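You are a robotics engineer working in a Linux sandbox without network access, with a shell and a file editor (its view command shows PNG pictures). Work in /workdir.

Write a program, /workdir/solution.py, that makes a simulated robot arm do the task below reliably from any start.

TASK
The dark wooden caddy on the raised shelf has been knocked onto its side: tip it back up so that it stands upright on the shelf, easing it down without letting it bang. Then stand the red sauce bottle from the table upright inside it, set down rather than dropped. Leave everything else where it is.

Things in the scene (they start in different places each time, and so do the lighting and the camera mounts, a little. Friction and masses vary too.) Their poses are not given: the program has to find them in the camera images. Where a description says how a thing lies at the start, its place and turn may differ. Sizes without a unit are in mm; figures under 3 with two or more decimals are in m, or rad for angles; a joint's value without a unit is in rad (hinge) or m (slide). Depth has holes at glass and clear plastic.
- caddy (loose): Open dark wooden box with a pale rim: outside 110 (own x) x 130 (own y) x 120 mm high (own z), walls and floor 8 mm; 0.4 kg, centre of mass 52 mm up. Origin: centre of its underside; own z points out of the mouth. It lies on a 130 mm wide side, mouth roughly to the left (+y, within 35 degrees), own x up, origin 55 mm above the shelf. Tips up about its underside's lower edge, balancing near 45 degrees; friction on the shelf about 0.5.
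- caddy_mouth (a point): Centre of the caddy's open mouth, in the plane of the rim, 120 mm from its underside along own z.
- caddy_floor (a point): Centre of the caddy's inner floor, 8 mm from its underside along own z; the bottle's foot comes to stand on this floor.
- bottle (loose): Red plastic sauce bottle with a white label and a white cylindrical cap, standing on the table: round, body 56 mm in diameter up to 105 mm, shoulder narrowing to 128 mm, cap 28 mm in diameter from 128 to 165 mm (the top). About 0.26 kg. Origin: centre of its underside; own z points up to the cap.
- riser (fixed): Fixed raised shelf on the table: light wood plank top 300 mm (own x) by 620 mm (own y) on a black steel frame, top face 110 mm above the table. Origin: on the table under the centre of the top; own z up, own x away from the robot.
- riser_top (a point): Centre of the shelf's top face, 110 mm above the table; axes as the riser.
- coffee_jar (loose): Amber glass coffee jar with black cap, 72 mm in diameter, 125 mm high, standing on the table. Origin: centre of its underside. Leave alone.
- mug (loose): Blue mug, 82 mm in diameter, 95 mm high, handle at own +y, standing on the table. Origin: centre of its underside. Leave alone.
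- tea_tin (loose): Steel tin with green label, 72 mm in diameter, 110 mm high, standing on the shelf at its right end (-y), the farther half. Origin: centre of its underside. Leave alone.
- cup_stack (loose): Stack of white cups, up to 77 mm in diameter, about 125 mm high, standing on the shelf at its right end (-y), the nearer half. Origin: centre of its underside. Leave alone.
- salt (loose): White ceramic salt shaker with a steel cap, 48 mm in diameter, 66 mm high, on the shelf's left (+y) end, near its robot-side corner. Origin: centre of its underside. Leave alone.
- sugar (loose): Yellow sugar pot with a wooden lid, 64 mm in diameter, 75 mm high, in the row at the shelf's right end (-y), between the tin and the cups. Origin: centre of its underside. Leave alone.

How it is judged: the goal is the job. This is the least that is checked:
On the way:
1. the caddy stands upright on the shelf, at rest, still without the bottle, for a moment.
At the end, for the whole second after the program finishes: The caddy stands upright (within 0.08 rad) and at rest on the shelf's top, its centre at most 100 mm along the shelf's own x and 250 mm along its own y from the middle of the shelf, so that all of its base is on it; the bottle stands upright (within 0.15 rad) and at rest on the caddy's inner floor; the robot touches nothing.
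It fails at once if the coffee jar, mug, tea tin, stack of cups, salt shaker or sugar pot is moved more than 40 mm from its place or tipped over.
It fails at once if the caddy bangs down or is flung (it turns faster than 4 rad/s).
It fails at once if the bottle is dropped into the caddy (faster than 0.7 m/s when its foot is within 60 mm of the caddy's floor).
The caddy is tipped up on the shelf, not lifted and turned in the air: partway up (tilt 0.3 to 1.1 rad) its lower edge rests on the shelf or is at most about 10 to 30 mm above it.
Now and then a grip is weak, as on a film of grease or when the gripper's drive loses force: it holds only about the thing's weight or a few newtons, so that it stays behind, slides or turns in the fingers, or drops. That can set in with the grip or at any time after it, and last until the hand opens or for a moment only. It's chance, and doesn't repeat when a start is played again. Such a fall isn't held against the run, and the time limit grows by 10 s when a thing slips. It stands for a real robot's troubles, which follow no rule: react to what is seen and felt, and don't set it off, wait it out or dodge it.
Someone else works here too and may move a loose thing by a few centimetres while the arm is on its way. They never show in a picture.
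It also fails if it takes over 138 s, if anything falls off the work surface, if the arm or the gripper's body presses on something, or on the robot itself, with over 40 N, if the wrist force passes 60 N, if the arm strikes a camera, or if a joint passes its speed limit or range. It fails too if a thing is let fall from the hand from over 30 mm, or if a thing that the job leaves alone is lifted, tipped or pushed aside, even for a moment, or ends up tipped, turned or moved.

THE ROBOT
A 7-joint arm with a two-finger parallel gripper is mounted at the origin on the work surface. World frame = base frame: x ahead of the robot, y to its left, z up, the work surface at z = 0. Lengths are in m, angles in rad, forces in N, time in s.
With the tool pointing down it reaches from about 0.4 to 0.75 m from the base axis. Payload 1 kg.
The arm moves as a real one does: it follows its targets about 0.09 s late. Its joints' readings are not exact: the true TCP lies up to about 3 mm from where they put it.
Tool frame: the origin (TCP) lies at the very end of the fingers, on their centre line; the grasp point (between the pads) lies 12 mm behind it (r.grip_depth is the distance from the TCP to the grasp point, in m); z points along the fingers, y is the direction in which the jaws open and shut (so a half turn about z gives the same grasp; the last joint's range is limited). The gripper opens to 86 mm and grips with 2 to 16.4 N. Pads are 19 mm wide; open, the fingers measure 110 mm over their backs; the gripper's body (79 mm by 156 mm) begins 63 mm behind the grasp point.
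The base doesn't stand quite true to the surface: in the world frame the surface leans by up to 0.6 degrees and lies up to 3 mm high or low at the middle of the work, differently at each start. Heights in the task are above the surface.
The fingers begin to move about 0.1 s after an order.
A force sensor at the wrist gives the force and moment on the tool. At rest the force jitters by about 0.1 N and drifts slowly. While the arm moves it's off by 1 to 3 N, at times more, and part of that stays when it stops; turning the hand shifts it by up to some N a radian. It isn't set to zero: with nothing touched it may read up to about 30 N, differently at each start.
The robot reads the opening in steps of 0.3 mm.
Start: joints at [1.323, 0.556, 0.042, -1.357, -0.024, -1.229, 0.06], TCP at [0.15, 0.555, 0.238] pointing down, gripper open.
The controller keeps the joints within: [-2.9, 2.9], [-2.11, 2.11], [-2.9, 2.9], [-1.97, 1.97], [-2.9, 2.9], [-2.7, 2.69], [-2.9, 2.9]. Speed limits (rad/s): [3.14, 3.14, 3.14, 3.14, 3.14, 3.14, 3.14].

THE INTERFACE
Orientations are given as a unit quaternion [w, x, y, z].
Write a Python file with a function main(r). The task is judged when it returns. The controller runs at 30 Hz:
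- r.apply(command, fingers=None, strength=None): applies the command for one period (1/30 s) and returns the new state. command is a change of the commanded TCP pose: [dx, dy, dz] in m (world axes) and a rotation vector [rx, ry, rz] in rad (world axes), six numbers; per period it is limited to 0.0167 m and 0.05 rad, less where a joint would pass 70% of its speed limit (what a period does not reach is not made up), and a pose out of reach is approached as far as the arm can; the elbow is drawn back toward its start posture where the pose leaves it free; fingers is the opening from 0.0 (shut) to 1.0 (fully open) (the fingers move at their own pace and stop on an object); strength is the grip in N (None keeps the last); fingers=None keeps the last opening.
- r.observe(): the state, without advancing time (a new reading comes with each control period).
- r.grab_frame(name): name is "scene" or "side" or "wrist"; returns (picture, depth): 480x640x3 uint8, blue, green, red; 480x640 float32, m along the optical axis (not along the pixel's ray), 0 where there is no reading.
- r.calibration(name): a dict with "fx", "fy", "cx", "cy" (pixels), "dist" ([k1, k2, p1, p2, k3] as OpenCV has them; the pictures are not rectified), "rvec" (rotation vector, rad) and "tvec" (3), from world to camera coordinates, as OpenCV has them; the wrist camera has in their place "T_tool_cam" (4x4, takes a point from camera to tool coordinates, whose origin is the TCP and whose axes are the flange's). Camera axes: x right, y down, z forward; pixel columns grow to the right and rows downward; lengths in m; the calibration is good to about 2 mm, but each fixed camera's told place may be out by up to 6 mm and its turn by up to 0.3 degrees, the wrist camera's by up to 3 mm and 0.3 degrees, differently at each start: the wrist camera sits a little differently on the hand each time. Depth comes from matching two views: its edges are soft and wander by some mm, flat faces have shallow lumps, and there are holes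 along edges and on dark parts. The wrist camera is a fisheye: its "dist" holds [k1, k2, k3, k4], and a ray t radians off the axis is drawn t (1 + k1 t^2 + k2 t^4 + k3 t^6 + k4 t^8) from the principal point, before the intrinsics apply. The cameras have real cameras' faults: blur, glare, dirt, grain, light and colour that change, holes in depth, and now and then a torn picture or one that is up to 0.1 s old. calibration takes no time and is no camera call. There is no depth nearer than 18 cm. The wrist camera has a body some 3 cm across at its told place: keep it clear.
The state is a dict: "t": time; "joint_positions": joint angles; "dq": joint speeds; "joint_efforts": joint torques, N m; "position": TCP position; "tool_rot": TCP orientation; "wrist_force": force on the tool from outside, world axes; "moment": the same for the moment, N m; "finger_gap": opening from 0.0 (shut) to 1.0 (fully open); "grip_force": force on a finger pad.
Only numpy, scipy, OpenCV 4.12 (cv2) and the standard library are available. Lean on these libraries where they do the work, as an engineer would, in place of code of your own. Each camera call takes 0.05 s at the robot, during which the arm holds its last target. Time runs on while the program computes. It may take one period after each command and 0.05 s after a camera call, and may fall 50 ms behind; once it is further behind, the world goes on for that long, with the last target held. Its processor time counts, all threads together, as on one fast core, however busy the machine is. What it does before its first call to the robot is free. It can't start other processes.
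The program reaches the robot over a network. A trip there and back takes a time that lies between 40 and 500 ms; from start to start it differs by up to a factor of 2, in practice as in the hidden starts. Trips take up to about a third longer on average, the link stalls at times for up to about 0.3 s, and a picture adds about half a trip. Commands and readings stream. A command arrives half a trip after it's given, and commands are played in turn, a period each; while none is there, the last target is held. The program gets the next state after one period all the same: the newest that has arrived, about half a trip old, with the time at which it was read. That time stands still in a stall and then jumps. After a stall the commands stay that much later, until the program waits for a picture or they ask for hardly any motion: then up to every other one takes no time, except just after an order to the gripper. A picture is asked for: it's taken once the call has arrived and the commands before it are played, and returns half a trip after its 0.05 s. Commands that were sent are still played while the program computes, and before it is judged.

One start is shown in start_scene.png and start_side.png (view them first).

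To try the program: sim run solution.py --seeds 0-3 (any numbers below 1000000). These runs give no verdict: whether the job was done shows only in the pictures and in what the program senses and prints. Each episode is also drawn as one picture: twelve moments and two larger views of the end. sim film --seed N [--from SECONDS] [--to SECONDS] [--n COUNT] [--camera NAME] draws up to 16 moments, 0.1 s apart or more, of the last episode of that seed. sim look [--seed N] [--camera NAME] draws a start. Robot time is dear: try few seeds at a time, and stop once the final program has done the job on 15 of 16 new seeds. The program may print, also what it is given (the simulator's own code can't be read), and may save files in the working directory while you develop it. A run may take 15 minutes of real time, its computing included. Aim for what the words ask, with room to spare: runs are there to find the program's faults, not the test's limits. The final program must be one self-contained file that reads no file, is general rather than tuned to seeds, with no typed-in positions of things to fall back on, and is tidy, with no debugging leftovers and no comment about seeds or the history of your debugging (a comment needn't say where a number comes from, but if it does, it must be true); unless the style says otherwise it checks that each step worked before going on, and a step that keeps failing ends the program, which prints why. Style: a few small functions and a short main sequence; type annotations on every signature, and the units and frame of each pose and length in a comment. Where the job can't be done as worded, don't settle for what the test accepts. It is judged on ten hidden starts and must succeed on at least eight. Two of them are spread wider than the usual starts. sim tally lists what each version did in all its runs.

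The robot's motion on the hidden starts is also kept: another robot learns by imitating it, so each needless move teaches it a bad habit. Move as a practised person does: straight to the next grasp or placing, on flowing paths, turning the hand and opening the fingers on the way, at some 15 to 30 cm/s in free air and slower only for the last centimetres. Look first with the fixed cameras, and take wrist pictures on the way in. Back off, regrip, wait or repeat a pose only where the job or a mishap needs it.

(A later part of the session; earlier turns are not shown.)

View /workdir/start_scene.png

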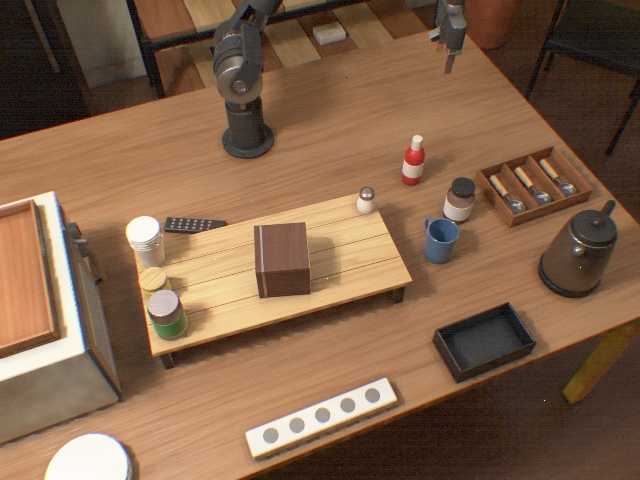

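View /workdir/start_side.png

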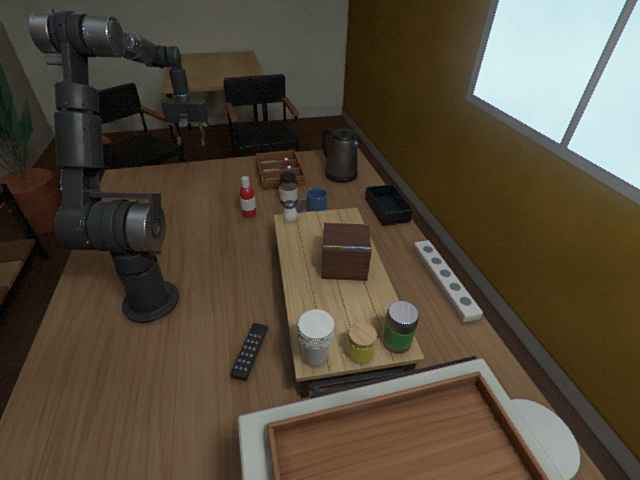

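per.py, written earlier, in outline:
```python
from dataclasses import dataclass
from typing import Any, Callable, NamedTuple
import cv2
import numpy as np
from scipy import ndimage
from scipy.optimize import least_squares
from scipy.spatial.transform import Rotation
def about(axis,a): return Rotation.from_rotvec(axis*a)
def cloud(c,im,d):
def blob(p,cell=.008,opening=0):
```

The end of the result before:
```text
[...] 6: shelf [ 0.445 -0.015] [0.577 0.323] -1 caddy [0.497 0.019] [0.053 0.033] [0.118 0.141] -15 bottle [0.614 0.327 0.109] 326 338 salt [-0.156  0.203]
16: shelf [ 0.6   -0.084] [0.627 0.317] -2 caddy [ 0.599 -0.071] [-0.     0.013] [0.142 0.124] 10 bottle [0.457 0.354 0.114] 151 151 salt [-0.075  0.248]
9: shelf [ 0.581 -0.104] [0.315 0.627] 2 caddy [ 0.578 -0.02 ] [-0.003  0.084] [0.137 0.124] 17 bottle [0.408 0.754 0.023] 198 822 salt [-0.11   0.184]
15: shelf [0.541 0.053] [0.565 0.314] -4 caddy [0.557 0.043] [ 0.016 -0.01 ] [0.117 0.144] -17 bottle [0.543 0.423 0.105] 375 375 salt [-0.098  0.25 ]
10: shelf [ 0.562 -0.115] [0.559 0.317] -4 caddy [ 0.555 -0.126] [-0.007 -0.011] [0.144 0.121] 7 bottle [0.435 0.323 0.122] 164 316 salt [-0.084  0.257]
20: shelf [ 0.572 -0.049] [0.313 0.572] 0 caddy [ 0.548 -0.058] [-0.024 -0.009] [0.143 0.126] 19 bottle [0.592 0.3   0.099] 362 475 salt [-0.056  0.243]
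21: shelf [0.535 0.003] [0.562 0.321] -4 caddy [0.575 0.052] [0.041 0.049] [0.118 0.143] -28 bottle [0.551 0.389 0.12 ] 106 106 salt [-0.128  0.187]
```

```bash
cd /workdir; cat > reach.py <<'E'
import numpy as np
S=np.array([0,0,.282]);Z=np.array([0,0,1.])
def d(p,zt): return np.linalg.norm(p-.309*zt-S)
for x in (.43,.5,.58,.63,.66,.70):
  for y in (-.12,.06):
    row=''
    for yaw in (-40,-30,-15,0,20,35):
        t=np.radians(yaw);u=np.array([-np.sin(t),np.cos(t),0]);w=np.array([np.cos(t),np.sin(t),0])
        piv=np.array([x,y,.11])-.06*u;best=[]
        for side in (-1,1):
          for a in range(20,66,5):
            ds=[]
            for th in np.radians([0,30,60,90]):
                uu=u*np.cos(th)+Z*np.sin(th);zz=Z*np.cos(th)-u*np.sin(th)
                zt=-uu*np.cos(np.radians(a))-zz*np.sin(np.radians(a))
                g=piv+.105*uu+.065*zz+side*.061*w+.012*zt
                ds.append(d(g,zt))
                if th==0: ds.append(d(g-.08*zt,zt))
                if th>1.5: ds.append(d(g+.05*Z,zt))
            m=min(.805-max(ds),min(ds)-.455)
            best.append((min(m,.04)-abs(a-45)*1e-4,m,side,a))
        b=max(best);row+='  %4d(%2d,%d)'%(b[1]*1000,b[2],b[3])
    print(x,y,row)
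E
python3 reach.py
cat > col.py <<'E'
from per import *
import pickle,glob
for f in sorted(glob.glob('d/cap*')):
    o=pickle.load(open(f,'rb'));row=''
    for n in ('scene','side'):
        P,C=cloud(o[n+'_c'],*o[n][0])
        m=(np.hypot(*P[:,:2].T)<1)&(P[:,2]>-.02)&(P[:,2]<.2);P=P[m];C=C[m]+5
        sh=np.median(C[abs(P[:,2])<.02],0)
        s=np.log(C[:,2]/C[:,1]);s0=np.log(sh[2]/sh[1])
        b=(P[:,1]>.2)&(P[:,1]<.55)&(P[:,0]>.3)&(P[:,0]<.72)&(P[:,2]>.08)&(P[:,2]<.125)
        oth=(P[:,1]>.62)|((P[:,1]<.15))
        row+=' | table %.2f bottle %.2f %.2f other %.2f %.2f'%(s0,*np.sort(s[b]-s0)[[-30,-100]],*np.sort(s[oth]-s0)[[-30,-100]])
    print(row)
E
python3 col.py
```

```text
0.43 -0.12     56( 1,45)    93( 1,45)   104( 1,45)    64( 1,45)     7( 1,65)   -36( 1,65)
0.43 0.06    -33( 1,20)     2( 1,20)    55( 1,45)    96( 1,45)    67( 1,45)    21( 1,65)
0.5 -0.12     48( 1,50)    68( 1,45)   118( 1,45)    57( 1,45)    36( 1,25)   -29( 1,40)
0.5 0.06    -16( 1,40)    27( 1,50)    60( 1,45)   113( 1,45)    67( 1,45)    47( 1,30)
0.58 -0.12     30(-1,45)    80(-1,45)   130(-1,45)    88(-1,45)    -1(-1,45)   -43( 1,20)
0.58 0.06     -8( 1,65)     6( 1,65)    65(-1,45)   121(-1,45)    72(-1,45)     7(-1,50)
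0.63 -0.12     49(-1,65)    44(-1,50)   105(-1,45)    51(-1,45)    19(-1,20)   -57(-1,30)
0.63 0.06    -46(-1,50)     7(-1,60)    47(-1,50)   106(-1,45)    39(-1,45)    31(-1,20)
0.66 -0.12     20(-1,65)    40(-1,60)    77(-1,45)    41(-1,35)    -5(-1,20)   -50(-1,20)
0.66 0.06    -36(-1,60)    11(-1,65)    45(-1,60)    82(-1,45)    46(-1,25)     3(-1,20)
0.7 -0.12    -17(-1,65)    14(-1,65)    40(-1,45)    32(-1,20)   -39(-1,20)   -85(-1,20)
0.7 0.06    -52(-1,65)   -24(-1,65)    23(-1,65)    48(-1,45)    19(-1,20)   -33(-1,20)
 | table 0.30 bottle 0.75 0.71 other 0.48 0.40 | table 0.27 bottle 1.04 0.76 other 1.42 0.89
 | table 0.27 bottle 0.73 0.70 other 0.53 0.41 | table 0.21 bottle 0.86 0.67 other 1.10 0.66
 | table 0.24 bottle 0.65 0.45 other 0.76 0.56 | table 0.21 bottle 1.02 0.77 other 1.55 0.96
 | table 0.22 bottle 0.40 0.34 other 0.44 0.39 | table 0.18 bottle 1.06 0.86 other 1.21 0.78
 | table 0.27 bottle 0.73 0.69 other 0.21 0.18 | table 0.23 bottle 1.00 0.75 other 1.10 0.67
 | table 0.21 bottle 0.88 0.83 other 0.24 0.20 | table 0.20 bottle 1.04 0.78 other 1.52 0.90
 | table 0.25 bottle 0.64 0.55 other 0.26 0.23 | table 0.24 bottle 0.89 0.62 other 0.78 0.47
 | table 0.26 bottle 0.69 0.66 other 0.33 0.28 | table 0.16 bottle 0.88 0.66 other 0.85 0.53
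 | table 0.28 bottle 0.85 0.75 other 0.43 0.36 | table 0.21 bottle 0.92 0.73 other 0.67 0.43
 | table 0.31 bottle 0.80 0.73 other 0.45 0.36 | table 0.22 bottle 0.81 0.60 other 0.75 0.43
 | table 0.33 bottle 0.75 0.72 other 0.40 0.36 | table 0.25 bottle 0.91 0.30 other 1.22 0.72
 | table 0.24 bottle 0.84 0.80 other 0.41 0.35 | table 0.13 bottle 1.02 0.77 other 1.12 0.62
 | table 0.21 bottle 0.69 0.60 other 0.33 0.26 | table 0.15 bottle 0.77 0.55 other 0.79 0.48
 | table 0.29 bottle 1.19 0.82 other 1.16 0.95 | table 0.21 bottle 1.03 0.75 other 1.77 1.03
 | table 0.25 bottle 0.79 0.70 other 0.49 0.40 | table 0.15 bottle 0.91 0.67 other 1.22 0.71
 | table 0.25 bottle 0.87 0.80 other 0.48 0.40 | table 0.16 bottle 1.05 0.86 other 1.24 0.78
 | table 0.28 bottle 0.83 0.75 other 0.39 0.32 | table 0.24 bottle 0.93 0.56 other 0.65 0.45
 | table 0.31 bottle 0.75 0.70 other 0.21 0.20 | table 0.18 bottle 0.66 0.28 other 0.95 0.51
 | table 0.24 bottle 0.78 0.74 other 0.42 0.32 | table 0.20 bottle 1.14 0.63 other 1.86 1.48
 | table 0.24 bottle 0.77 0.73 other 0.36 0.32 | table 0.29 bottle 1.32 0.59 other 1.95 1.40
 | table 0.32 bottle 0.86 0.76 other 0.40 0.29 | table 0.25 bottle 0.91 0.69 other 0.77 0.45
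 | table 0.29 bottle 0.62 0.52 other 0.33 0.27 | table 0.21 bottle 1.35 0.78 other 1.44 1.12
 | table 0.23 bottle 0.47 0.44 other 0.19 0.16 | table 0.25 bottle 0.97 0.72 other 0.83 0.51
 | table 0.31 bottle 0.80 0.74 other 0.66 0.53 | table 0.19 bottle 0.70 0.59 other 0.87 0.56
 | table 0.25 bottle 0.74 0.70 other 0.22 0.18 | table 0.23 bottle 0.27 0.17 other 0.92 0.52
 | table 0.24 bottle 0.46 0.42 other 0.50 0.43 | table 0.16 bottle 0.64 0.46 other 0.62 0.39
 | table 0.28 bottle 0.89 0.83 other 0.45 0.38 | table 0.21 bottle 1.03 0.85 other 0.80 0.53
 | table 0.23 bottle 0.49 0.40 other 0.15 0.13 | table 0.21 bottle 1.14 0.62 other 1.90 1.61
```

```bash
cd /workdir; cat > solution.py <<'E'
"""Tip the caddy upright on the shelf, then stand the sauce bottle in it.

The hand pinches a side wall of the caddy at the mouth and swings with it about its lower edge.
It then carries the bottle over by the cap and lowers it until the floor is felt.

Units: m, rad, N, s. A Pose takes a thing's own coordinates to the world (robot base) frame,
and points are in the world frame, unless a comment names another frame.
"""
from collections.abc import Callable, Iterator
from itertools import product
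from typing import Any, NamedTuple

import cv2
import numpy as np
from scipy import ndimage
from scipy.optimize import least_squares
from scipy.spatial import cKDTree
from scipy.spatial.transform import RigidTransform as Pose
from scipy.spatial.transform import Rotation, Slerp

Array = np.ndarray
State = dict[str, Any]
Route = list[tuple[Pose, float]]  # TCP poses, each with the speed (m/s) of the leg that leads to it
Surface = Callable[[Array, Array], Array]  # (points, eye) in a thing's own frame -> distances, m

X, Y, Z = np.eye(3)
ATTEMPTS = 4

# The things, in m, each in its own frame.
SHELF_SIZE, SHELF_HEIGHT = np.array([0.300, 0.620]), 0.110
CADDY_HALF_X, CADDY_HALF_Y, CADDY_HEIGHT, WALL = 0.055, 0.065, 0.120, 0.008
BOTTLE_RADIUS, CAP_RADIUS, BOTTLE_HEIGHT, CAP_MIDDLE = 0.028, 0.014, 0.165, 0.147
BOTTLE_PROFILE = np.array([[0, 0], [0.028, 0], [0.028, 0.105], [0.014, 0.128], [0.014, 0.165],
                           [0, 0.165]])  # (radius, height)

# The arm, in m; the link lengths are fitted to its joint and TCP readings.
SHOULDER, UPPER_ARM, FOREARM, WRIST_TO_TCP = 0.282 * Z, 0.453, 0.352, 0.309
REACH = (0.455, 0.805)  # shoulder to wrist, elbow folded and stretched
JAW_SPAN, GRIP_DEPTH = 0.086, 0.012
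# Balls (x, y, z, radius; m, tool frame) that cover fingers, gripper body, camera and wrist.
HAND = np.array([[0, y, z, 0.016] for y in (-0.035, 0.035) for z in (-0.012, -0.045)]
                + [[0, y, -0.110, 0.048] for y in (-0.045, 0, 0.045)]
                + [[0.071, 0.017, -0.145, 0.025]]
                + [[0, 0, z, 0.050] for z in (-0.18, -0.24, -0.31)])

RATE = 30  # Hz
FAST, CAREFUL, SLOW, CREEP = 0.26, 0.12, 0.05, 0.010  # m/s
TURN_PER_METRE = 4.0  # rad: the hand turns at most this times as fast as a leg's speed
GRIP, BUMP, TOUCH = 16.4, 25.0, 4.0  # N: pinch, force that stops a move, force of a set-down
OPENING = 0.060  # m between the pads on the way to a grasp


class Mishap(Exception):
    """A step did not work; the text says why."""


# ---------------------------------------------------------------- geometry

def shift(offset: Array) -> Pose:
    """A translation by `offset` (m)."""
    return Pose.from_translation(offset)


def turn(axis: Array, angle: float, centre: Array = np.zeros(3)) -> Pose:
    """A turn by `angle` (rad) about the unit `axis` through `centre` (m)."""
    rotation = Rotation.from_rotvec(axis * angle)
    return Pose.from_components(centre - rotation.apply(centre), rotation)


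def axis_of(pose: Pose, own_axis: Array = Z) -> Array:
    """The world direction of one of a thing's own axes."""
    return pose.rotation.apply(own_axis)


def is_upright(pose: Pose) -> bool:
    return bool(axis_of(pose)[2] > 0.9)


def stood(foot: Array, yaw: float) -> Pose:
    """A thing standing with its origin at `foot` (m), turned by `yaw` (rad)."""
    return shift(foot) * turn(Z, yaw)


def laid(centre: Array, heading: float, length: float) -> Pose:
    """A thing of `length` (m) lying around `centre` (m), own x up, own z toward `heading` (rad)."""
    return stood(centre, heading + np.pi) * turn(Y, -np.pi / 2) * shift(-Z * length / 2)


def pinch(point: Array, pitch: float, roll: float = 0.0) -> Pose:
    """The TCP, in a thing's own frame, with the pads at `point` (m) and the jaws along own y.

    The hand comes from own +z, leaning by `pitch` (rad) toward own +x. The camera is on its -x
    side, or on the other with a `roll` of pi.
    """
    return shift(point) * turn(Y, np.pi + pitch) * turn(Z, roll) * shift(GRIP_DEPTH * Z)


# ---------------------------------------------------------------- seeing

class Cloud(NamedTuple):
    points: Array  # n x 3, m
    redness: Array  # n, log(red / green) above the median of the picture's points
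    eye: Array  # the camera's place, m


def tool_pose(state: State) -> Pose:
    return Pose.from_components(state["position"],
                                Rotation.from_quat(state["tool_rot"], scalar_first=True))


def take_cloud(r: Any, camera: str) -> Cloud:
    """Take a picture and return its points around the work, up to 0.5 m high."""
    picture, depth = r.grab_frame(camera)
    cal = r.calibration(camera)
    matrix = np.array([[cal["fx"], 0, cal["cx"]], [0, cal["fy"], cal["cy"]], [0, 0, 1]])
    stride = 2 if camera == "wrist" else 1
    rows, cols = stride * np.array(np.nonzero(depth[::stride, ::stride]))
    if not len(rows):
        raise Mishap(f"the {camera} camera gave no depth")
    pixels = np.c_[cols, rows].astype(float)[:, None]
    if camera == "wrist":
        rays = cv2.fisheye.undistortPoints(pixels, matrix, cal["dist"])
        pose = tool_pose(r.observe()) * Pose.from_matrix(cal["T_tool_cam"])
    else:
        rays = cv2.undistortPoints(pixels, matrix, cal["dist"])
        pose = Pose.from_components(cal["tvec"], Rotation.from_rotvec(cal["rvec"])).inv()
    points = pose.apply(np.c_[rays[:, 0], np.ones(len(rows))] * depth[rows, cols, None])
    near = (np.hypot(*points.T[:2]) < 0.95) & (abs(points[:, 2] - 0.23) < 0.27)
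    colour = cv2.blur(picture, (3, 3))[rows[near], cols[near]] + 5.0
    redness = np.log(colour[:, 2] / colour[:, 1])
    return Cloud(points[near], redness - np.median(redness), pose.translation)


def blobs(points: Array, least: int, thinnest: int = 1) -> list[Array]:
    """Groups of `least` points or more that hang together seen from above, the largest first.

    Parts less than `thinnest` cells of 8 mm across are left out.
    """
    if len(points) < least:
        return []
    cells = tuple(((points[:, :2] - points[:, :2].min(axis=0)) / 0.008).astype(int).T)
    grid = np.zeros(np.max(cells, axis=1) + 1, bool)
    grid[cells] = True
    grid = ndimage.binary_opening(grid, np.ones((thinnest, thinnest)))
    labels = ndimage.label(grid, np.ones((3, 3)))[0][cells]
    counts = np.bincount(labels)
    return [points[labels == k] for k in np.argsort(-counts) if k and counts[k] >= least]


def outline(points: Array) -> tuple[Array, Array, float]:
    """Centre (m, z = 0), short and long side (m) and the short side's heading (rad), from above."""
    centre, size, degrees = cv2.minAreaRect(points[:, :2].astype(np.float32))
    return np.r_[centre, 0.0], np.sort(size), np.radians(degrees + 90 * (size[0] > size[1]))


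def find_shelf(cloud: Cloud) -> Pose:
    """The centre of the shelf's top, own x away from the robot."""
    for blob in blobs(cloud.points[abs(cloud.points[:, 2] - SHELF_HEIGHT) < 0.02], 2000, 5):
        centre, size, heading = outline(blob)
        if np.all(abs(size / SHELF_SIZE - 1) < 0.2):
            return stood(centre + SHELF_HEIGHT * Z, np.arctan(np.tan(heading)))
    raise Mishap("the shelf is not to be seen")


def over_shelf(points: Array, shelf: Pose) -> Array:
    return np.all(abs(shelf.inv().apply(points)[:, :2]) < SHELF_SIZE / 2 + 0.01, axis=1)


def levelled(cloud: Cloud, shelf: Pose) -> Cloud:
    """A fixed camera's cloud rid of its error in height, as measured on the shelf's top."""
    heights = cloud.points[over_shelf(cloud.points, shelf), 2] - SHELF_HEIGHT
    heights = heights[abs(heights) < 0.02]
    if len(heights) < 500:
        raise Mishap("the shelf is not to be seen")
    return cloud._replace(points=cloud.points - np.median(heights) * Z)


def caddy_surface(points: Array, eye: Array) -> Array:
    """Distances (m) to the caddy's faces that are turned to the eye; own frame."""
    outer = np.array([[-CADDY_HALF_X, -CADDY_HALF_Y, 0], [CADDY_HALF_X, CADDY_HALF_Y, CADDY_HEIGHT]])
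    inner = outer + [[WALL, WALL, WALL], [-WALL, -WALL, 0]]
    distances = []
    for (box, outward), axis, end in product(((outer, 1), (inner, -1)), range(3), range(2)):
        is_mouth = (axis, end) == (2, 1)
        if outward * (2 * end - 1) * (eye[axis] - box[end, axis]) <= 0 or is_mouth and box is inner:
            continue
        face = box.copy()
        face[:, axis] = box[end, axis]
        distance = np.linalg.norm(points - np.clip(points, *face), axis=1)
        if is_mouth:
            to_rim = np.min(inner[1, :2] - abs(points[:, :2]), axis=1).clip(0)
            distance = np.hypot(distance, to_rim)
        distances.append(distance)
    return np.min(distances, axis=0)


def bottle_surface(points: Array, _eye: Array) -> Array:
    """Distances (m) to the bottle's skin; own frame."""
    edges = np.diff(BOTTLE_PROFILE, axis=0)
    offsets = np.c_[np.hypot(*points.T[:2]), points[:, 2]][:, None] - BOTTLE_PROFILE[:-1]
    along = ((offsets * edges).sum(axis=2) / (edges ** 2).sum(axis=1)).clip(0, 1)
    return np.linalg.norm(offsets - along[..., None] * edges, axis=2).min(axis=1)


def fit(surface: Surface, guess: Pose, points: Array, eye: Array) -> tuple[float, Pose]:
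    """Shift and yaw `guess` onto the points; return the share of them that it explains, and it."""
    points = points[::len(points) // 700 + 1]
    centre, to_own = points.mean(axis=0), guess.inv().as_matrix()
    seen = np.vstack([points, eye]) - centre

    def misfit(move: Array) -> Array:
        own = (Rotation.from_rotvec(-move[3] * Z).apply(seen - move[:3]) + centre)
        own = own @ to_own[:3, :3].T + to_own[:3, 3]
        return np.r_[surface(own[:-1], own[-1]), 0.01 * move[3]]

    move = np.zeros(4)
    for scale in (0.008, 0.002):
        result = least_squares(misfit, move, loss="cauchy", f_scale=scale, x_scale=[1, 1, 1, 15],
                               ftol=1e-3, max_nfev=15)
        move = result.x
    return (float(np.mean(np.exp(-(result.fun / 0.005) ** 2))),
            shift(move[:3]) * turn(Z, move[3], centre) * guess)


def find_caddy(cloud: Cloud, shelf: Pose) -> Pose:
    """The caddy on the shelf, standing or lying with its mouth to the left."""
    points = cloud.points[abs(cloud.points[:, 2] - SHELF_HEIGHT - 0.075) < 0.055]
    fits = []
    for blob in blobs(points[over_shelf(points, shelf)], 400):
        centre, size, heading = outline(blob[blob[:, 2] >= np.median(blob[:, 2])])
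        if size[0] < 0.095 or size[1] > 0.22:
            continue
        foot, headings = centre + SHELF_HEIGHT * Z, heading + np.arange(4) * np.pi / 2
        guesses = [stood(foot, h) for h in headings[:2]] + [
            laid(foot + CADDY_HALF_X * Z, h, CADDY_HEIGHT) for h in headings if np.sin(h) > 0.6]
        fits += [fit(caddy_surface, guess, blob, cloud.eye) for guess in guesses]
    share, caddy = max(fits, key=lambda f: f[0], default=(0.0, None))
    if share < 0.55:
        raise Mishap("the caddy is not to be seen")
    return caddy


def around_bottle(points: Array, bottle: Pose, room: float) -> Array:
    """Which points lie within `room` (m) of the bottle's bounding cylinder."""
    own = bottle.inv().apply(points)
    return ((np.hypot(*own.T[:2]) < BOTTLE_RADIUS + room)
            & (abs(own[:, 2] - BOTTLE_HEIGHT / 2) < BOTTLE_HEIGHT / 2 + room))


def fit_bottle(cloud: Cloud, guess: Pose, usable: Array) -> tuple[float, Pose]:
    """Like fit, on those of the `usable` points that lie around the bottle."""
    for room in (0.025, 0.010):
        points = cloud.points[usable & around_bottle(cloud.points, guess, room)]
        if len(points) < 120:
            return 0.0, guess
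        share, guess = fit(bottle_surface, guess, points, cloud.eye)
    return share, guess


def find_bottle(cloud: Cloud, shelf: Pose, caddy: Pose) -> Pose:
    """The bottle, standing or lying on the table or the shelf: a red thing of its shape."""
    ground = SHELF_HEIGHT * over_shelf(cloud.points, shelf)
    height = cloud.points[:, 2] - ground
    usable = (height > 0.018) & (height < 0.19) & ~around_caddy(cloud.points, caddy, 0.008)
    red = usable & (cloud.redness > 0.25)
    fits = []
    for blob in blobs(cloud.points[red], 25)[:5]:
        centre = np.median(blob, axis=0)
        floor = SHELF_HEIGHT * over_shelf(centre[None], shelf)[0]
        if blob[:, 2].max() > floor + 0.08:
            guesses = [stood(np.r_[centre[:2], floor], 0)]
        else:
            body = cloud.points[usable & (np.linalg.norm(cloud.points - centre, axis=1) < 0.12)]
            middle, _, across = outline(min(blobs(body, 25), default=blob, key=lambda b: np.min(
                np.linalg.norm(b - centre, axis=1))))
            guesses = [laid(middle + (floor + BOTTLE_RADIUS) * Z, across + side * np.pi / 2,
                            BOTTLE_HEIGHT) for side in (-1, 1)]
        for guess in guesses:
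            share, bottle = fit_bottle(cloud, guess, usable)
            own = bottle.inv().apply(cloud.points[red])
            on_skin = np.count_nonzero(bottle_surface(own, cloud.eye) < 0.005)
            if on_skin >= 25 and abs(bottle.translation[2] - guess.translation[2]) < 0.015:
                fits.append((share, bottle))
    share, bottle = max(fits, key=lambda f: f[0], default=(0.0, None))
    if share < 0.55:
        raise Mishap("the bottle is not to be seen")
    return bottle


def around_caddy(points: Array, caddy: Pose, room: float) -> Array:
    """Which points lie within `room` (m) of the caddy's bounding box."""
    half = np.array([CADDY_HALF_X, CADDY_HALF_Y, CADDY_HEIGHT / 2])
    return np.all(abs(caddy.inv().apply(points) - half[2] * Z) < half + room, axis=1)
E
cat > t1.py <<'E'
import pickle,glob,time,numpy as np,solution as S
np.set_printoptions(precision=3,suppress=True,linewidth=190)
class R:
    def __init__(s,o):s.o=o
    def grab_frame(s,n):return s.o[n][0]
    def calibration(s,n):return s.o[n+'_c']
    def observe(s):return s.o['s']
F=S.fit;sh=[]
def fit(*a):
    x=F(*a);sh.append(round(x[0],2));return x
S.fit=fit
for f in sorted(glob.glob('d/cap*')):
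    r=R(pickle.load(open(f,'rb')));shelf=None
    for n in('scene','side'):
        t=time.process_time();sh.clear()
        try:
            c=S.take_cloud(r,n);t1=time.process_time()
            try:shelf=S.find_shelf(c)
            except S.Mishap: print('noshelf')
            c=S.levelled(c,shelf);cd=S.find_caddy(c,shelf);t2=time.process_time();u=S.axis_of(cd)
            print(n[:2],cd.translation,round(np.degrees(np.arctan2(-u[0],u[1])),1),u[2].round(),sh,end=' ');sh.clear()
            b=S.find_bottle(c,shelf,cd);print(b.translation,S.is_upright(b),sh[1::2],np.diff([t,t1,t2,time.process_time()]))
        except S.Mishap as e:print(n,e,sh)
E
OMP_NUM_THREADS=1 python3 t1.py
```

```text
sc [ 0.552 -0.079  0.164] -19.9 0.0 [0.46, 0.45, 0.77] [ 0.511  0.402 -0.001] True [0.75, 0.36, 0.47] [0.071 0.062 0.157]
si [ 0.557 -0.073  0.164] -21.0 0.0 [0.59, 0.56, 0.86] [ 0.516  0.403 -0.002] True [0.7, 0.6, 0.45, 0.47, 0.45, 0.41] [0.042 0.056 0.214]
sc [ 0.624 -0.119  0.167] -32.2 0.0 [0.48, 0.45, 0.77] [0.399 0.334 0.007] True [0.74, 0.32, 0.37] [0.056 0.066 0.141]
si [ 0.627 -0.117  0.165] -31.4 -0.0 [0.56, 0.6, 0.86] [0.4   0.331 0.013] True [0.71, 0.36, 0.37, 0.46, 0.41, 0.49, 0.33] [0.04  0.061 0.246]
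sc [ 0.47  -0.028  0.166] 0.3 -0.0 [0.5, 0.49, 0.78] [0.452 0.36  0.005] True [0.75, 0.42, 0.39, 0.41, 0.4] [0.052 0.063 0.258]
noshelf
si [ 0.475 -0.034  0.165] 0.4 0.0 [0.57, 0.63, 0.87] [0.452 0.353 0.01 ] True [0.71, 0.37, 0.32, 0.44, 0.46, 0.49, 0.46, 0.53, 0.53] [0.05  0.06  0.325]
sc [ 0.565 -0.154  0.166] -6.5 0.0 [0.47, 0.46, 0.78] [0.458 0.321 0.003] True [0.73, 0.38, 0.36, 0.35, 0.34, 0.41, 0.29, 0.42, 0.35] [0.052 0.057 0.411]
si [ 0.565 -0.159  0.164] -6.4 0.0 [0.56, 0.61, 0.88] [0.459 0.317 0.002] True [0.69, 0.43, 0.45, 0.45, 0.36, 0.43, 0.46, 0.38, 0.44] [0.043 0.063 0.303]
sc [ 0.463 -0.089  0.165] 5.5 0.0 [0.51, 0.5, 0.78] [0.526 0.346 0.   ] True [0.77] [0.046 0.061 0.058]
si [ 0.467 -0.084  0.165] 6.4 0.0 [0.59, 0.55, 0.86] [ 0.528  0.352 -0.001] True [0.7] [0.042 0.057 0.044]
sc [ 0.619 -0.019  0.165] -23.9 0.0 [0.46, 0.45, 0.78] [ 0.358  0.284 -0.002] True [0.73] [0.048 0.061 0.054]
si [ 0.619 -0.023  0.163] -22.9 -0.0 [0.53, 0.57, 0.82] [ 0.35   0.277 -0.001] True [0.75, 0.39, 0.43] [0.04  0.058 0.139]
sc [ 0.56  -0.083  0.166] -22.7 0.0 [0.46, 0.44, 0.77] [0.51  0.334 0.002] True [0.77] [0.045 0.069 0.059]
noshelf
si [ 0.561 -0.079  0.167] -23.1 0.0 [0.55, 0.58, 0.84] [0.503 0.332 0.004] True [0.72] [0.045 0.055 0.048]
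sc [ 0.451 -0.053  0.164] -27.3 0.0 [0.49, 0.47, 0.75] [ 0.552  0.402 -0.001] True [0.78] [0.05  0.067 0.06 ]
si [ 0.443 -0.042  0.164] -27.1 0.0 [0.6, 0.56, 0.86] [ 0.539  0.407 -0.004] True [0.68] [0.048 0.065 0.048]
sc [ 0.573 -0.039  0.165] -10.0 0.0 [0.49, 0.47, 0.78] [0.49  0.375 0.001] True [0.71, 0.44, 0.44, 0.4, 0.42, 0.45, 0.43] [0.057 0.072 0.336]
si [ 0.567 -0.047  0.164] -10.3 0.0 [0.54, 0.59, 0.86] [0.482 0.368 0.001] True [0.69] [0.046 0.064 0.045]
sc [ 0.471 -0.103  0.164] -29.3 0.0 [0.46, 0.44, 0.76] [0.532 0.405 0.004] True [0.72] [0.052 0.074 0.062]
si [ 0.48  -0.098  0.164] -28.4 0.0 [0.6, 0.53, 0.86] [ 0.537  0.407 -0.002] True [0.69] [0.046 0.061 0.047]
sc [ 0.641 -0.05   0.165] 11.8 0.0 [0.5, 0.5, 0.79] scene the bottle is not to be seen [0.32, 0.38, 0.36, 0.5, 0.33, 0.45]
si [ 0.647 -0.058  0.164] 12.6 0.0 [0.64, 0.6, 0.87] [0.559 0.328 0.002] True [0.71, 0.34, 0.36, 0.35, 0.37, 0.47, 0.44] [0.044 0.058 0.244]
sc [ 0.462 -0.068  0.165] -19.8 0.0 [0.47, 0.47, 0.76] [ 0.426  0.503 -0.001] True [0.73] [0.046 0.068 0.057]
si [ 0.462 -0.067  0.165] -19.9 0.0 [0.61, 0.56, 0.87] [ 0.427  0.498 -0.004] True [0.67, 0.43, 0.39, 0.33, 0.33, 0.45, 0.48] [0.046 0.06  0.257]
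sc [ 0.505 -0.126  0.166] -5.9 0.0 [0.49, 0.48, 0.78] [0.658 0.248 0.004] True [0.83] [0.048 0.058 0.06 ]
si [ 0.499 -0.126  0.166] -6.0 0.0 [0.61, 0.54, 0.87] [0.65  0.249 0.007] True [0.76] [0.048 0.063 0.05 ]
sc [ 0.467 -0.163  0.166] -31.1 0.0 [0.49, 0.45, 0.76] [0.609 0.293 0.004] True [0.79, 0.38, 0.39, 0.35, 0.37, 0.43, 0.4, 0.46, 0.56] [0.051 0.079 0.443]
si [ 0.469 -0.157  0.166] -30.0 0.0 [0.62, 0.57, 0.9] [0.611 0.296 0.007] True [0.68, 0.37, 0.3, 0.48, 0.47, 0.45, 0.41, 0.49, 0.49] [0.052 0.066 0.357]
sc [ 0.615 -0.129  0.165] -26.1 0.0 [0.48, 0.45, 0.78] [0.454 0.35  0.004] True [0.71] [0.05  0.066 0.063]
si [ 0.619 -0.132  0.166] -26.2 -0.0 [0.56, 0.58, 0.85] [0.454 0.344 0.003] True [0.45, 0.48, 0.73, 0.34, 0.39, 0.35, 0.41, 0.49, 0.47] [0.045 0.066 0.384]
sc [ 0.594 -0.07   0.166] -34.0 0.0 [0.49, 0.45, 0.78] [0.622 0.338 0.004] True [0.76, 0.52, 0.5] [0.057 0.072 0.155]
si [ 0.593 -0.067  0.164] -33.9 0.0 [0.59, 0.55, 0.84] [0.62  0.336 0.002] True [0.7, 0.59, 0.61, 0.42, 0.44, 0.49, 0.43, 0.44, 0.42] [0.051 0.064 0.346]
sc [ 0.528 -0.061  0.166] -6.4 0.0 [0.51, 0.49, 0.8] [0.373 0.452 0.   ] True [0.72, 0.42, 0.4] [0.052 0.078 0.167]
noshelf
si [ 0.538 -0.063  0.166] -7.7 -0.0 [0.6, 0.54, 0.85] [0.384 0.446 0.003] True [0.66] [0.049 0.058 0.052]
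sc [0.542 0.018 0.165] 7.0 0.0 [0.55, 0.53, 0.81] [0.572 0.427 0.003] True [0.76] [0.053 0.072 0.066]
si [0.542 0.017 0.166] 7.0 0.0 [0.58, 0.62, 0.85] [0.569 0.424 0.002] True [0.66] [0.051 0.073 0.045]
sc [ 0.461 -0.062  0.165] 0.7 0.0 [0.51, 0.5, 0.78] [0.481 0.331 0.002] True [0.73, 0.39, 0.41] [0.059 0.073 0.165]
si [ 0.452 -0.066  0.165] -1.7 0.0 [0.56, 0.61, 0.86] [0.477 0.323 0.001] True [0.74, 0.43, 0.45, 0.38, 0.39, 0.37, 0.37, 0.51] [0.05  0.063 0.311]
sc [ 0.558 -0.171  0.165] -25.5 0.0 [0.48, 0.46, 0.76] [0.478 0.497 0.002] True [0.73] [0.052 0.072 0.061]
si [ 0.559 -0.166  0.165] -25.8 -0.0 [0.58, 0.55, 0.87] [0.481 0.496 0.002] True [0.68, 0.43, 0.4, 0.53, 0.45, 0.55, 0.39, 0.44] [0.043 0.06  0.32 ]
sc [ 0.492 -0.049  0.165] 8.4 0.0 [0.5, 0.5, 0.77] [0.536 0.34  0.007] True [0.75] [0.05 0.07 0.06]
si [ 0.49  -0.052  0.165] 7.8 0.0 [0.6, 0.58, 0.85] side the bottle is not to be seen []
sc [ 0.483 -0.037  0.166] -12.9 0.0 [0.46, 0.46, 0.75] [0.596 0.343 0.002] True [0.77] [0.06  0.067 0.061]
si [ 0.484 -0.036  0.165] -16.1 -0.0 [0.58, 0.56, 0.84] [ 0.599  0.342 -0.001] True [0.68, 0.36, 0.39, 0.45, 0.42, 0.54, 0.44, 0.5] [0.048 0.071 0.29 ]
sc [ 0.612 -0.129  0.165] 10.0 0.0 [0.53, 0.49, 0.82] [0.44  0.372 0.002] True [0.72] [0.05  0.064 0.055]
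si [ 0.606 -0.139  0.165] 10.0 0.0 [0.64, 0.59, 0.88] [ 0.435  0.364 -0.003] True [0.7] [0.05  0.062 0.053]
sc [ 0.595 -0.077  0.165] 16.7 0.0 [0.52, 0.5, 0.8] [0.364 0.393 0.004] True [0.37, 0.38, 0.75, 0.61] [0.053 0.073 0.232]
si [ 0.597 -0.078  0.165] 17.1 0.0 [0.63, 0.6, 0.87] [0.367 0.391 0.002] True [0.73, 0.45, 0.51] [0.05  0.066 0.141]
sc [ 0.544 -0.014  0.166] -15.1 -0.0 [0.49, 0.46, 0.79] [0.526 0.438 0.006] True [0.72] [0.052 0.071 0.059]
noshelf
si [ 0.542 -0.02   0.164] -18.7 0.0 [0.58, 0.55, 0.85] [0.521 0.434 0.001] True [0.6] [0.047 0.066 0.046]
sc [ 0.563 -0.184  0.165] 7.0 0.0 [0.5, 0.48, 0.78] [0.417 0.339 0.011] True [0.45, 0.45, 0.77, 0.34, 0.37, 0.42, 0.37] [0.049 0.065 0.357]
si [ 0.557 -0.184  0.165] 7.3 0.0 [0.61, 0.56, 0.89] [0.409 0.341 0.007] True [0.73, 0.32, 0.39, 0.48, 0.45] [0.052 0.062 0.198]
sc [ 0.57  -0.116  0.164] 18.2 0.0 [0.53, 0.5, 0.82] [ 0.574  0.314 -0.004] True [0.79, 0.46, 0.41, 0.41, 0.41] [0.051 0.065 0.236]
si [ 0.568 -0.115  0.164] 18.1 0.0 [0.63, 0.59, 0.87] [ 0.571  0.315 -0.003] True [0.75] [0.042 0.062 0.048]
sc [ 0.547 -0.006  0.165] -27.2 0.0 [0.47, 0.44, 0.77] [0.532 0.395 0.004] True [0.76] [0.055 0.069 0.062]
si [ 0.546 -0.005  0.163] -28.3 0.0 [0.59, 0.55, 0.84] [0.526 0.39  0.   ] True [0.73, 0.5, 0.46, 0.4, 0.54, 0.59, 0.39] [0.048 0.064 0.245]
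```

```bash
cd /workdir; python3 - <<'E'
s=open('solution.py').read()
a=s.index('def find_bottle(')
s=s[:a]+'''def around_caddy(points: Array, caddy: Pose, room: float) -> Array:
    """Which points lie within `room` (m) of the caddy's bounding box."""
    half = np.array([CADDY_HALF_X, CADDY_HALF_Y, CADDY_HEIGHT / 2])
    return np.all(abs(caddy.inv().apply(points) - half[2] * Z) < half + room, axis=1)


def find_bottle(cloud: Cloud, shelf: Pose, caddy: Pose) -> Pose:
    """The bottle, standing or else lying, on the table or the shelf: a red thing of its shape."""
    ground = SHELF_HEIGHT * over_shelf(cloud.points, shelf)
    height = cloud.points[:, 2] - ground
    usable = (height > 0.018) & (height < 0.19) & ~around_caddy(cloud.points, caddy, 0.008)
    red = usable & (cloud.redness > 0.25)

    def floor_under(blob: Array) -> float:
        return SHELF_HEIGHT * over_shelf(blob, shelf).mean().round()

    def guesses() -> Iterator[Pose]:
        for blob in blobs(cloud.points[red & (abs(height - 0.105) < 0.025)], 20)[:4]:
            yield stood(np.r_[np.median(blob, axis=0)[:2], floor_under(blob)], 0)
        for blob in blobs(cloud.points[usable & (abs(height - 0.048) < 0.017)], 150):
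            centre, size, across = outline(blob)
            if size[0] < 0.09 and 0.09 < size[1] < 0.20:
                for side in (-1, 1):
                    yield laid(centre + (floor_under(blob) + BOTTLE_RADIUS) * Z,
                               across + side * np.pi / 2, BOTTLE_HEIGHT)

    for guess in guesses():
        share, bottle = fit_bottle(cloud, guess, usable)
        red_skin = bottle_surface(bottle.inv().apply(cloud.points[red]), cloud.eye) < 0.005
        if share > 0.6 and red_skin.sum() > 25 and abs((bottle.translation - guess.translation)[2]) < 0.02:
            return bottle
    raise Mishap("the bottle is not to be seen")


def look(r: Any, cameras: tuple[str, ...], find: Callable[[Cloud], Any], shelf: Pose | None) -> Any:
    """What `find` makes of the first of the cameras' pictures in which it succeeds."""
    for camera in cameras:
        try:
            cloud = take_cloud(r, camera)
            return find(cloud if camera == "wrist" or shelf is None else levelled(cloud, shelf))
        except Mishap as mishap:
            print(f"{camera} camera: {mishap}")
            last = mishap
    raise last


# ---------------------------------------------------------------- moving

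class Arm:
    """Streams smooth motions and keeps track of where its commands lead."""

    def __init__(self, r: Any) -> None:
        self.r = r
        self.target = self.pose()

    def pose(self) -> Pose:
        return tool_pose(self.r.observe())

    def gap(self) -> float:
        """The opening, m."""
        return self.r.observe()["finger_gap"] * JAW_SPAN

    def force(self) -> Array:
        return self.r.observe()["wrist_force"]

    def hold(self, seconds: float) -> None:
        for _ in range(round(seconds * RATE)):
            self.r.apply(np.zeros(6))

    def glide(self, route: Route, ease: float = 0.6, opening: float | None = None,
              until: Callable[[], bool] = lambda: False) -> bool:
        """Follow the route, blended over `ease` (s); return whether `until` cut it short."""
        poses = Pose.concatenate([self.target] + [pose for pose, _ in route])
        places, turns = poses.translation, poses.rotation
        lengths = np.maximum(np.linalg.norm(np.diff(places, axis=0), axis=1),
                             (turns[:-1].inv() * turns[1:]).magnitude() / TURN_PER_METRE)
        knots = np.r_[0, np.cumsum(lengths / [speed for _, speed in route] + 1e-4)]
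        times = np.arange(-ease / 2, knots[-1] + ease / 2 + 1 / RATE, 1 / RATE).clip(0, knots[-1])
        quats = Slerp(knots, turns)(times).as_quat()
        quats[1:] *= np.cumprod(np.sign((quats[1:] * quats[:-1]).sum(axis=1)))[:, None]
        track = np.c_[np.transpose([np.interp(times, knots, p) for p in places.T]), quats]
        window = np.hanning(2 * int(ease * RATE / 2) + 1)
        track = ndimage.convolve1d(track, window / window.sum(), axis=0, mode="nearest")

        free = self.force()
        for row in track:
            pose = Pose.from_components(row[:3], Rotation.from_quat(row[3:]))
            self.r.apply(np.r_[pose.translation - self.target.translation,
                               (pose.rotation * self.target.rotation.inv()).as_rotvec()],
                         fingers=None if opening is None else opening / JAW_SPAN)
            self.target = pose
            if np.linalg.norm(self.force() - free) > BUMP:
                raise Mishap("the hand ran into something")
            if until():
                return True
        return False

    def stop_at(self, route: Route, opening: float | None = None,
                until: Callable[[], bool] = lambda: False) -> bool:
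        """Glide, and let the arm come to rest for a picture."""
        cut_short = self.glide(route, opening=opening, until=until)
        self.hold(0.1)
        return cut_short

    def resync(self) -> None:
        """With the arm at rest, go on from where it is read to be."""
        self.target = self.pose()

    def grip(self, width: float) -> None:
        """Close on a thing `width` (m) thick."""
        self.r.apply(np.zeros(6), fingers=0.0, strength=GRIP)
        for _ in range(3 * RATE):
            self.hold(1 / RATE)
            if self.holds(width) or self.gap() < width / 2:
                break
        self.hold(0.1)
        if not self.holds(width):
            raise Mishap("the fingers got no firm hold")
        self.resync()

    def holds(self, width: float) -> bool:
        return abs(self.gap() - width) < 0.004 and self.r.observe()["grip_force"] > GRIP / 2

    def release(self, width: float) -> None:
        """Open until a thing `width` (m) thick is free."""
        self.r.apply(np.zeros(6), fingers=OPENING / JAW_SPAN)
        for _ in range(2 * RATE):
            if self.gap() > width + 0.003:
                return
            self.hold(1 / RATE)
        raise Mishap("the fingers do not open")

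    def feel_down(self, depth: float, free: float) -> None:
        """Sink by up to `depth` (m) until the upward force is TOUCH above `free` (N)."""
        if not self.glide([(shift(-depth * Z) * self.target, CREEP)], ease=0.1,
                          until=lambda: self.force()[2] > free + TOUCH):
            raise Mishap("nothing was felt underneath")


# ---------------------------------------------------------------- planning

def joint_room(tools: Pose) -> Array:
    """How far the arm is from a limit at each TCP pose: m of reach, or a tenth of a wrist's rad."""
    wrist = tools.apply(-WRIST_TO_TCP * Z) - SHOULDER
    reach = np.linalg.norm(wrist, axis=1)
    bend = np.arccos(((FOREARM ** 2 + reach ** 2 - UPPER_ARM ** 2) / (2 * FOREARM * reach)).clip(-1, 1))
    forearm = Rotation.from_euler("ZY", np.c_[np.arctan2(wrist[:, 1], wrist[:, 0]),
                                              np.arccos(wrist[:, 2] / reach) + bend])
    joints = (forearm.inv() * tools.rotation * Rotation.from_rotvec(np.pi * Z)).as_euler("ZYZ")
    return np.min([reach - REACH[0], REACH[1] - reach, *((2.7 - abs(joints.T)) / 10)], axis=0)


def effort(start: Pose, route: Route, obstacles: cKDTree) -> float:
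    """A route's cost: the hand's turning (rad), and much more for coming near a limit or a thing."""
    poses = Pose.concatenate([start] + [pose for pose, _ in route])
    knots = np.arange(len(poses))
    steps = np.linspace(1 / 4, knots[-1], 4 * knots[-1])
    tools = Pose.from_components(np.transpose([np.interp(steps, knots, p) for p in poses.translation.T]),
                                 Slerp(knots, poses.rotation)(steps))
    balls = tools.as_matrix()[:, None, :3] @ np.c_[HAND[:, :3], np.ones(len(HAND))][..., None]
    room = obstacles.query(balls[..., 0], distance_upper_bound=0.1)[0] - HAND[:, 3]
    turning = (poses.rotation[:-1].inv() * poses.rotation[1:]).magnitude().sum()
    return float(turning + (max(0, 0.05 - joint_room(tools).min()) / 0.02) ** 2
                 + (max(0, 0.03 - room.min()) / 0.01) ** 2)


def obstacles_in(points: Array) -> cKDTree:
    """The points that stand on table or shelf, below the height at which the hand waits."""
    return cKDTree(points[(points[:, 2] > 0.02) & (points[:, 2] < 0.22)][::3])


def arch(start: Pose, end: Pose) -> Route:
    """A free move that rises a little on the way and stays above the things on the shelf."""
    middle = (start.translation + end.translation) / 2
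    middle[2] = max(middle[2], 0.29)
    halfway = Slerp([0, 1], Rotation.concatenate([start.rotation, end.rotation]))(0.5)
    if np.linalg.norm((end.translation - start.translation)[:2]) < 0.12:
        return [(end, FAST)]
    return [(Pose.from_components(middle, halfway), FAST), (end, FAST)]


def swing(tool: Pose, thing: Pose, edge: float, yaw: float, steps: int) -> Route:
    """Turn a lying thing upright about its lower edge, `edge` (m) below its origin.

    On the way up it also turns by `yaw` (rad) about the vertical.
    """
    pivot, hinge = thing.apply(-edge * X), axis_of(thing, Y)
    return [(turn(Z, yaw * share, pivot) * turn(hinge, share * np.pi / 2, pivot) * tool,
             CAREFUL if share < 0.9 else SLOW) for share in np.linspace(0, 1, steps + 1)[1:]]


# ---------------------------------------------------------------- the job

class Scene(NamedTuple):
    shelf: Pose
    caddy: Pose
    cloud: Cloud


def survey(r: Any, shelf: Pose | None = None) -> Scene:
    """Find shelf and caddy with a fixed camera."""
    def find(cloud: Cloud) -> Scene:
        found = find_shelf(cloud) if shelf is None else shelf
        cloud = levelled(cloud, found)
        return Scene(found, find_caddy(cloud, found), cloud)

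    return look(r, ("scene", "side", "scene"), find, None)


def caddy_routes(caddy: Pose, side: int, pitch: float, yaw: float) -> tuple[Pose, Route, Route]:
    """For one way to tip the caddy: the TCP's viewing pose, its way in and a rough swing."""
    inset, headroom = 0.016, 0.020  # m: pads behind the rim; finger's axis under the upper wall
    below_wall = (headroom + inset * np.sin(pitch)) / np.cos(pitch)
    point = np.array([CADDY_HALF_X - WALL - below_wall, side * (CADDY_HALF_Y - WALL / 2),
                      CADDY_HEIGHT - inset])
    grasp = caddy * pinch(point, pitch)
    mouth = axis_of(caddy)
    view = caddy * pinch(point * [0, 0.6, 0] + [0.090, 0, 0.175], pitch + 0.25)
    way_in = [(shift(0.042 * mouth + 0.015 * Z) * grasp, CAREFUL), (grasp, SLOW * 1.5)]
    return view, way_in, swing(grasp, caddy, CADDY_HALF_X, yaw, 3)


def tip_caddy(arm: Arm, scene: Scene) -> Pose:
    """Tip the lying caddy up; return where it should now stand."""
    points = scene.cloud.points
    obstacles = obstacles_in(points[~around_caddy(points, scene.caddy, 0.025)])

    def cost(caddy: Pose, choice: tuple[int, float, float]) -> float:
        view, way_in, tip = caddy_routes(caddy, *choice)
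        return effort(view, way_in + tip, obstacles) + abs(choice[1] - 0.75) + 2 * abs(choice[2])

    choices = list(product((-1, 1), (0.6, 0.75, 0.87), (0.0, -0.3, 0.3, -0.55, 0.55)))
    choice = min(choices, key=lambda c: cost(scene.caddy, c))
    arm.stop_at(arch(arm.target, caddy_routes(scene.caddy, *choice)[0]), OPENING)
    caddy = look(arm.r, ("wrist", "wrist"), lambda cloud: find_caddy(cloud, scene.shelf), None)
    print(choice, cost(scene.caddy, choice), caddy.translation, scene.caddy.translation)
    arm.resync()
    arm.glide(caddy_routes(caddy, *choice)[1], ease=0.4)
    arm.grip(WALL)

    grasp = arm.target
    if arm.glide(swing(grasp, caddy, CADDY_HALF_X, choice[2], 18), until=lambda: not arm.holds(WALL)):
        raise Mishap("the caddy slipped")
    standing = arm.target * grasp.inv() * caddy
    arm.feel_down(0.012, arm.force()[2])
    arm.release(WALL)
    return standing


def bottle_routes(bottle: Pose, caddy: Pose, lean: float, yaw: float, spin: float) -> tuple[Pose, Pose, Route]:
    """For one way to move the bottle: the TCP's viewing pose, its grasp and the carry."""
    held = turn(Z, yaw) * pinch(CAP_MIDDLE * Z, lean)
    grasp = shift(bottle.translation) * held
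    view = shift(0.04 * Z) * grasp * shift(-0.04 * Z)
    return view, grasp, carry(grasp, bottle.translation, caddy, spin)


def carry(grasp: Pose, foot: Array, caddy: Pose, spin: float) -> Route:
    """Lift the bottle, whose foot is at `foot` (m), and bring it above the caddy's mouth."""
    above = caddy.apply((CADDY_HEIGHT + 0.035) * Z)
    across = (above - foot) * [1, 1, 0]
    stops = [(foot + 0.02 * Z, 0, CAREFUL), (np.r_[foot[:2], max(0.19, foot[2] + 0.08)], 0.1, FAST),
             (above - across * (1 - 0.07 / np.linalg.norm(across)), 0.3, FAST), (above, 1, FAST)]
    return [(shift(place - foot) * turn(Z, spin * share, foot) * grasp, speed)
            for place, share, speed in stops]


def move_bottle(arm: Arm, scene: Scene, bottle: Pose, clear: Route) -> None:
    """Take the standing bottle by the cap and set it down in the caddy."""
    points = scene.cloud.points
    obstacles = obstacles_in(points[~around_bottle(points, bottle, 0.02)])
    start = clear[-1][0] if clear else arm.target

    def cost(choice: tuple[float, float, float]) -> float:
        view, grasp, route = bottle_routes(bottle, scene.caddy, *choice)
        return effort(start, [(view, FAST), (grasp, SLOW)] + route, obstacles) + 2 * abs(choice[0])

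    choices = product((0.0, -0.3, 0.3), np.radians(np.arange(0, 360, 30)), (0.0, -0.7))
    choice = min(choices, key=cost)
    print(choice, cost(choice))
    arm.stop_at(clear + arch(start, bottle_routes(bottle, scene.caddy, *choice)[0]), OPENING)
    scene = survey(arm.r, scene.shelf)
    print('caddy', scene.caddy.translation, axis_of(scene.caddy))
    if not is_upright(scene.caddy):
        raise Mishap("the caddy is not upright")
    print('bottle', bottle.translation)
    bottle = look(arm.r, ("wrist", "wrist"), lambda c: find_bottle(c, scene.shelf, scene.caddy), None)
    print('bottle', bottle.translation)
    arm.resync()
    grasp = bottle_routes(bottle, scene.caddy, *choice)[1]
    arm.glide([(shift(0.025 * Z) * grasp, CAREFUL), (grasp, SLOW * 1.5)], ease=0.4)
    arm.grip(2 * CAP_RADIUS)

    in_hand = arm.target.inv() * bottle
    if arm.stop_at(carry(arm.target, bottle.translation, scene.caddy, choice[2]),
                   until=lambda: not arm.holds(2 * CAP_RADIUS)):
        raise Mishap("the bottle slipped")

    def foot_to_floor(cloud: Cloud) -> Array:
        caddy = find_caddy(cloud, scene.shelf)
        share, held = fit_bottle(cloud, arm.pose() * in_hand, ~around_caddy(cloud.points, caddy, 0.01))
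        print('held', share, held.translation, (arm.pose() * in_hand).translation, caddy.translation)
        if share < 0.5:
            raise Mishap("the bottle is not to be seen in the hand")
        return caddy.apply(WALL * Z) - held.translation

    way = look(arm.r, ("side", "scene", "side"), foot_to_floor, scene.shelf)
    free, start = arm.force()[2], arm.target
    arm.glide([(shift(way * [1, 1, 0.05]) * start, CAREFUL), (shift(way + 0.025 * Z) * start, CAREFUL * 1.3),
               (shift(way + 0.005 * Z) * start, SLOW)], ease=0.4)
    arm.feel_down(0.025, free)
    arm.release(2 * CAP_RADIUS)
    arm.stop_at([(shift(0.08 * Z) * arm.target, FAST)])


def main(r: Any) -> None:
    arm = Arm(r)
    scene = survey(r)
    bottle = find_bottle(scene.cloud, scene.shelf, scene.caddy)
    standing = tip_caddy(arm, scene)
    print('standing', standing.translation)
    clear = [(shift(0.05 * Z) * arm.target * shift(-0.015 * Z), FAST)]
    move_bottle(arm, scene._replace(caddy=standing), bottle, clear)
    survey(r, scene.shelf)
    take_cloud(r, 'side'); take_cloud(r, 'wrist')
'''
open('solution.py','w').write(s)
E
cat > rec.txt <<'E'


# ---- recording harness
_main = main
def main(r):
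    import pickle, traceback
    np.set_printoptions(precision=4, suppress=True)
    log = {'steps': [], 'frames': [], 'cal': {n: r.calibration(n) for n in ('scene', 'side', 'wrist')}}
    class W:
        grip_depth = r.grip_depth
        def apply(s, c, fingers=None, strength=None):
            st = r.apply(c, fingers=fingers, strength=strength); log['steps'].append((np.array(c), fingers, st)); return st
        def observe(s): return r.observe()
        def calibration(s, n): return r.calibration(n)
        def grab_frame(s, n):
            f = r.grab_frame(n); log['frames'].append((n, f, r.observe(), len(log['steps']))); return f
    k = int(abs(log['cal']['scene']['tvec'][0]) * 1e5)
    print('log', k)
    try:
        _main(W())
    except Exception:
        print(traceback.format_exc()[-900:])
    finally:
        pickle.dump(log, open('d/log_%d.pkl' % k, 'wb'))
E
cat > go.sh <<'E'
cat solution.py rec.txt > rec.py; sim run rec.py --seeds $1 | grep -v drawn
E
cat > t2.py <<'E'
import pickle,glob,time,numpy as np,solution as S,itertools
from solution import *
np.set_printoptions(precision=3,suppress=True,linewidth=190)
class R:
    def __init__(s,o):s.o=o
    def grab_frame(s,n):return s.o[n][0]
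    def calibration(s,n):return s.o[n+'_c']
    def observe(s):return s.o['s']
for f in sorted(glob.glob('d/cap*')):
    r=R(pickle.load(open(f,'rb')));t=time.process_time()
    sc=survey(r);b=find_bottle(sc.cloud,sc.shelf,sc.caddy);P=sc.cloud.points
    ob=obstacles_in(P[~around_caddy(P,sc.caddy,.025)]);t1=time.process_time()
    def cost(c):
        v,w,t=caddy_routes(sc.caddy,*c);return effort(v,w+t,ob)+abs(c[1]-.75)+2*abs(c[2])
    ch=min(product((-1, 1), (0.6, 0.75, 0.87), (0.0, -0.3, 0.3, -0.55, 0.55)),key=cost)
    v,w,tt=caddy_routes(sc.caddy,*ch)
    print(f,b.translation,ch,round(cost(ch),2),joint_room(Pose.concatenate([v]+[p for p,_ in w+tt])),round(t1-t,2),round(time.process_time()-t1,2))
E
OMP_NUM_THREADS=1 python3 t2.py
```

```text
d/cap_0_21905.pkl [ 0.511  0.401 -0.   ] (1, 0.87, 0.0) 2.22 [0.049 0.039 0.066 0.121 0.102 0.054] 0.21 0.1
d/cap_1_22210.pkl [0.399 0.334 0.007] (-1, 0.87, 0.0) 24.71 [-0.003  0.017  0.049  0.134  0.119  0.048] 0.18 0.09
d/cap_2_22991.pkl [0.452 0.36  0.005] (1, 0.6, 0.0) 1.99 [0.111 0.108 0.116 0.136 0.098 0.048] 0.18 0.1
d/cap_3_25105.pkl [0.458 0.321 0.003] (1, 0.75, 0.0) 1.82 [0.106 0.101 0.119 0.127 0.084 0.059] 0.18 0.09
d/cap_x_19238.pkl [0.526 0.346 0.   ] (1, 0.6, 0.0) 2.29 [0.123 0.125 0.106 0.101 0.079 0.039] 0.17 0.09
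d/cap_x_19261.pkl [ 0.358  0.284 -0.002] (-1, 0.87, 0.0) 15.84 [0.008 0.028 0.061 0.14  0.119 0.045] 0.18 0.1
d/cap_x_20108.pkl [0.51  0.334 0.002] (1, 0.87, 0.0) 4.05 [0.032 0.021 0.048 0.108 0.107 0.056] 0.19 0.09
d/cap_x_20584.pkl [ 0.552  0.402 -0.001] (1, 0.75, 0.0) 1.86 [0.093 0.084 0.1   0.142 0.093 0.046] 0.18 0.1
d/cap_x_20618.pkl [0.49  0.375 0.001] (1, 0.87, 0.0) 1.95 [0.057 0.048 0.072 0.114 0.096 0.057] 0.17 0.09
d/cap_x_21067.pkl [0.532 0.405 0.005] (1, 0.75, 0.0) 1.82 [0.082 0.072 0.099 0.14  0.115 0.049] 0.17 0.08
Traceback (most recent call last):
  File "/workdir/t2.py", line 11, in <module>
    sc=survey(r);b=find_bottle(sc.cloud,sc.shelf,sc.caddy);P=sc.cloud.points
                   ~~~~~~~~~~~^^^^^^^^^^^^^^^^^^^^^^^^^^^^
  File "/workdir/solution.py", line 291, in find_bottle
    raise Mishap("the bottle is not to be seen")
solution.Mishap: the bottle is not to be seen
```

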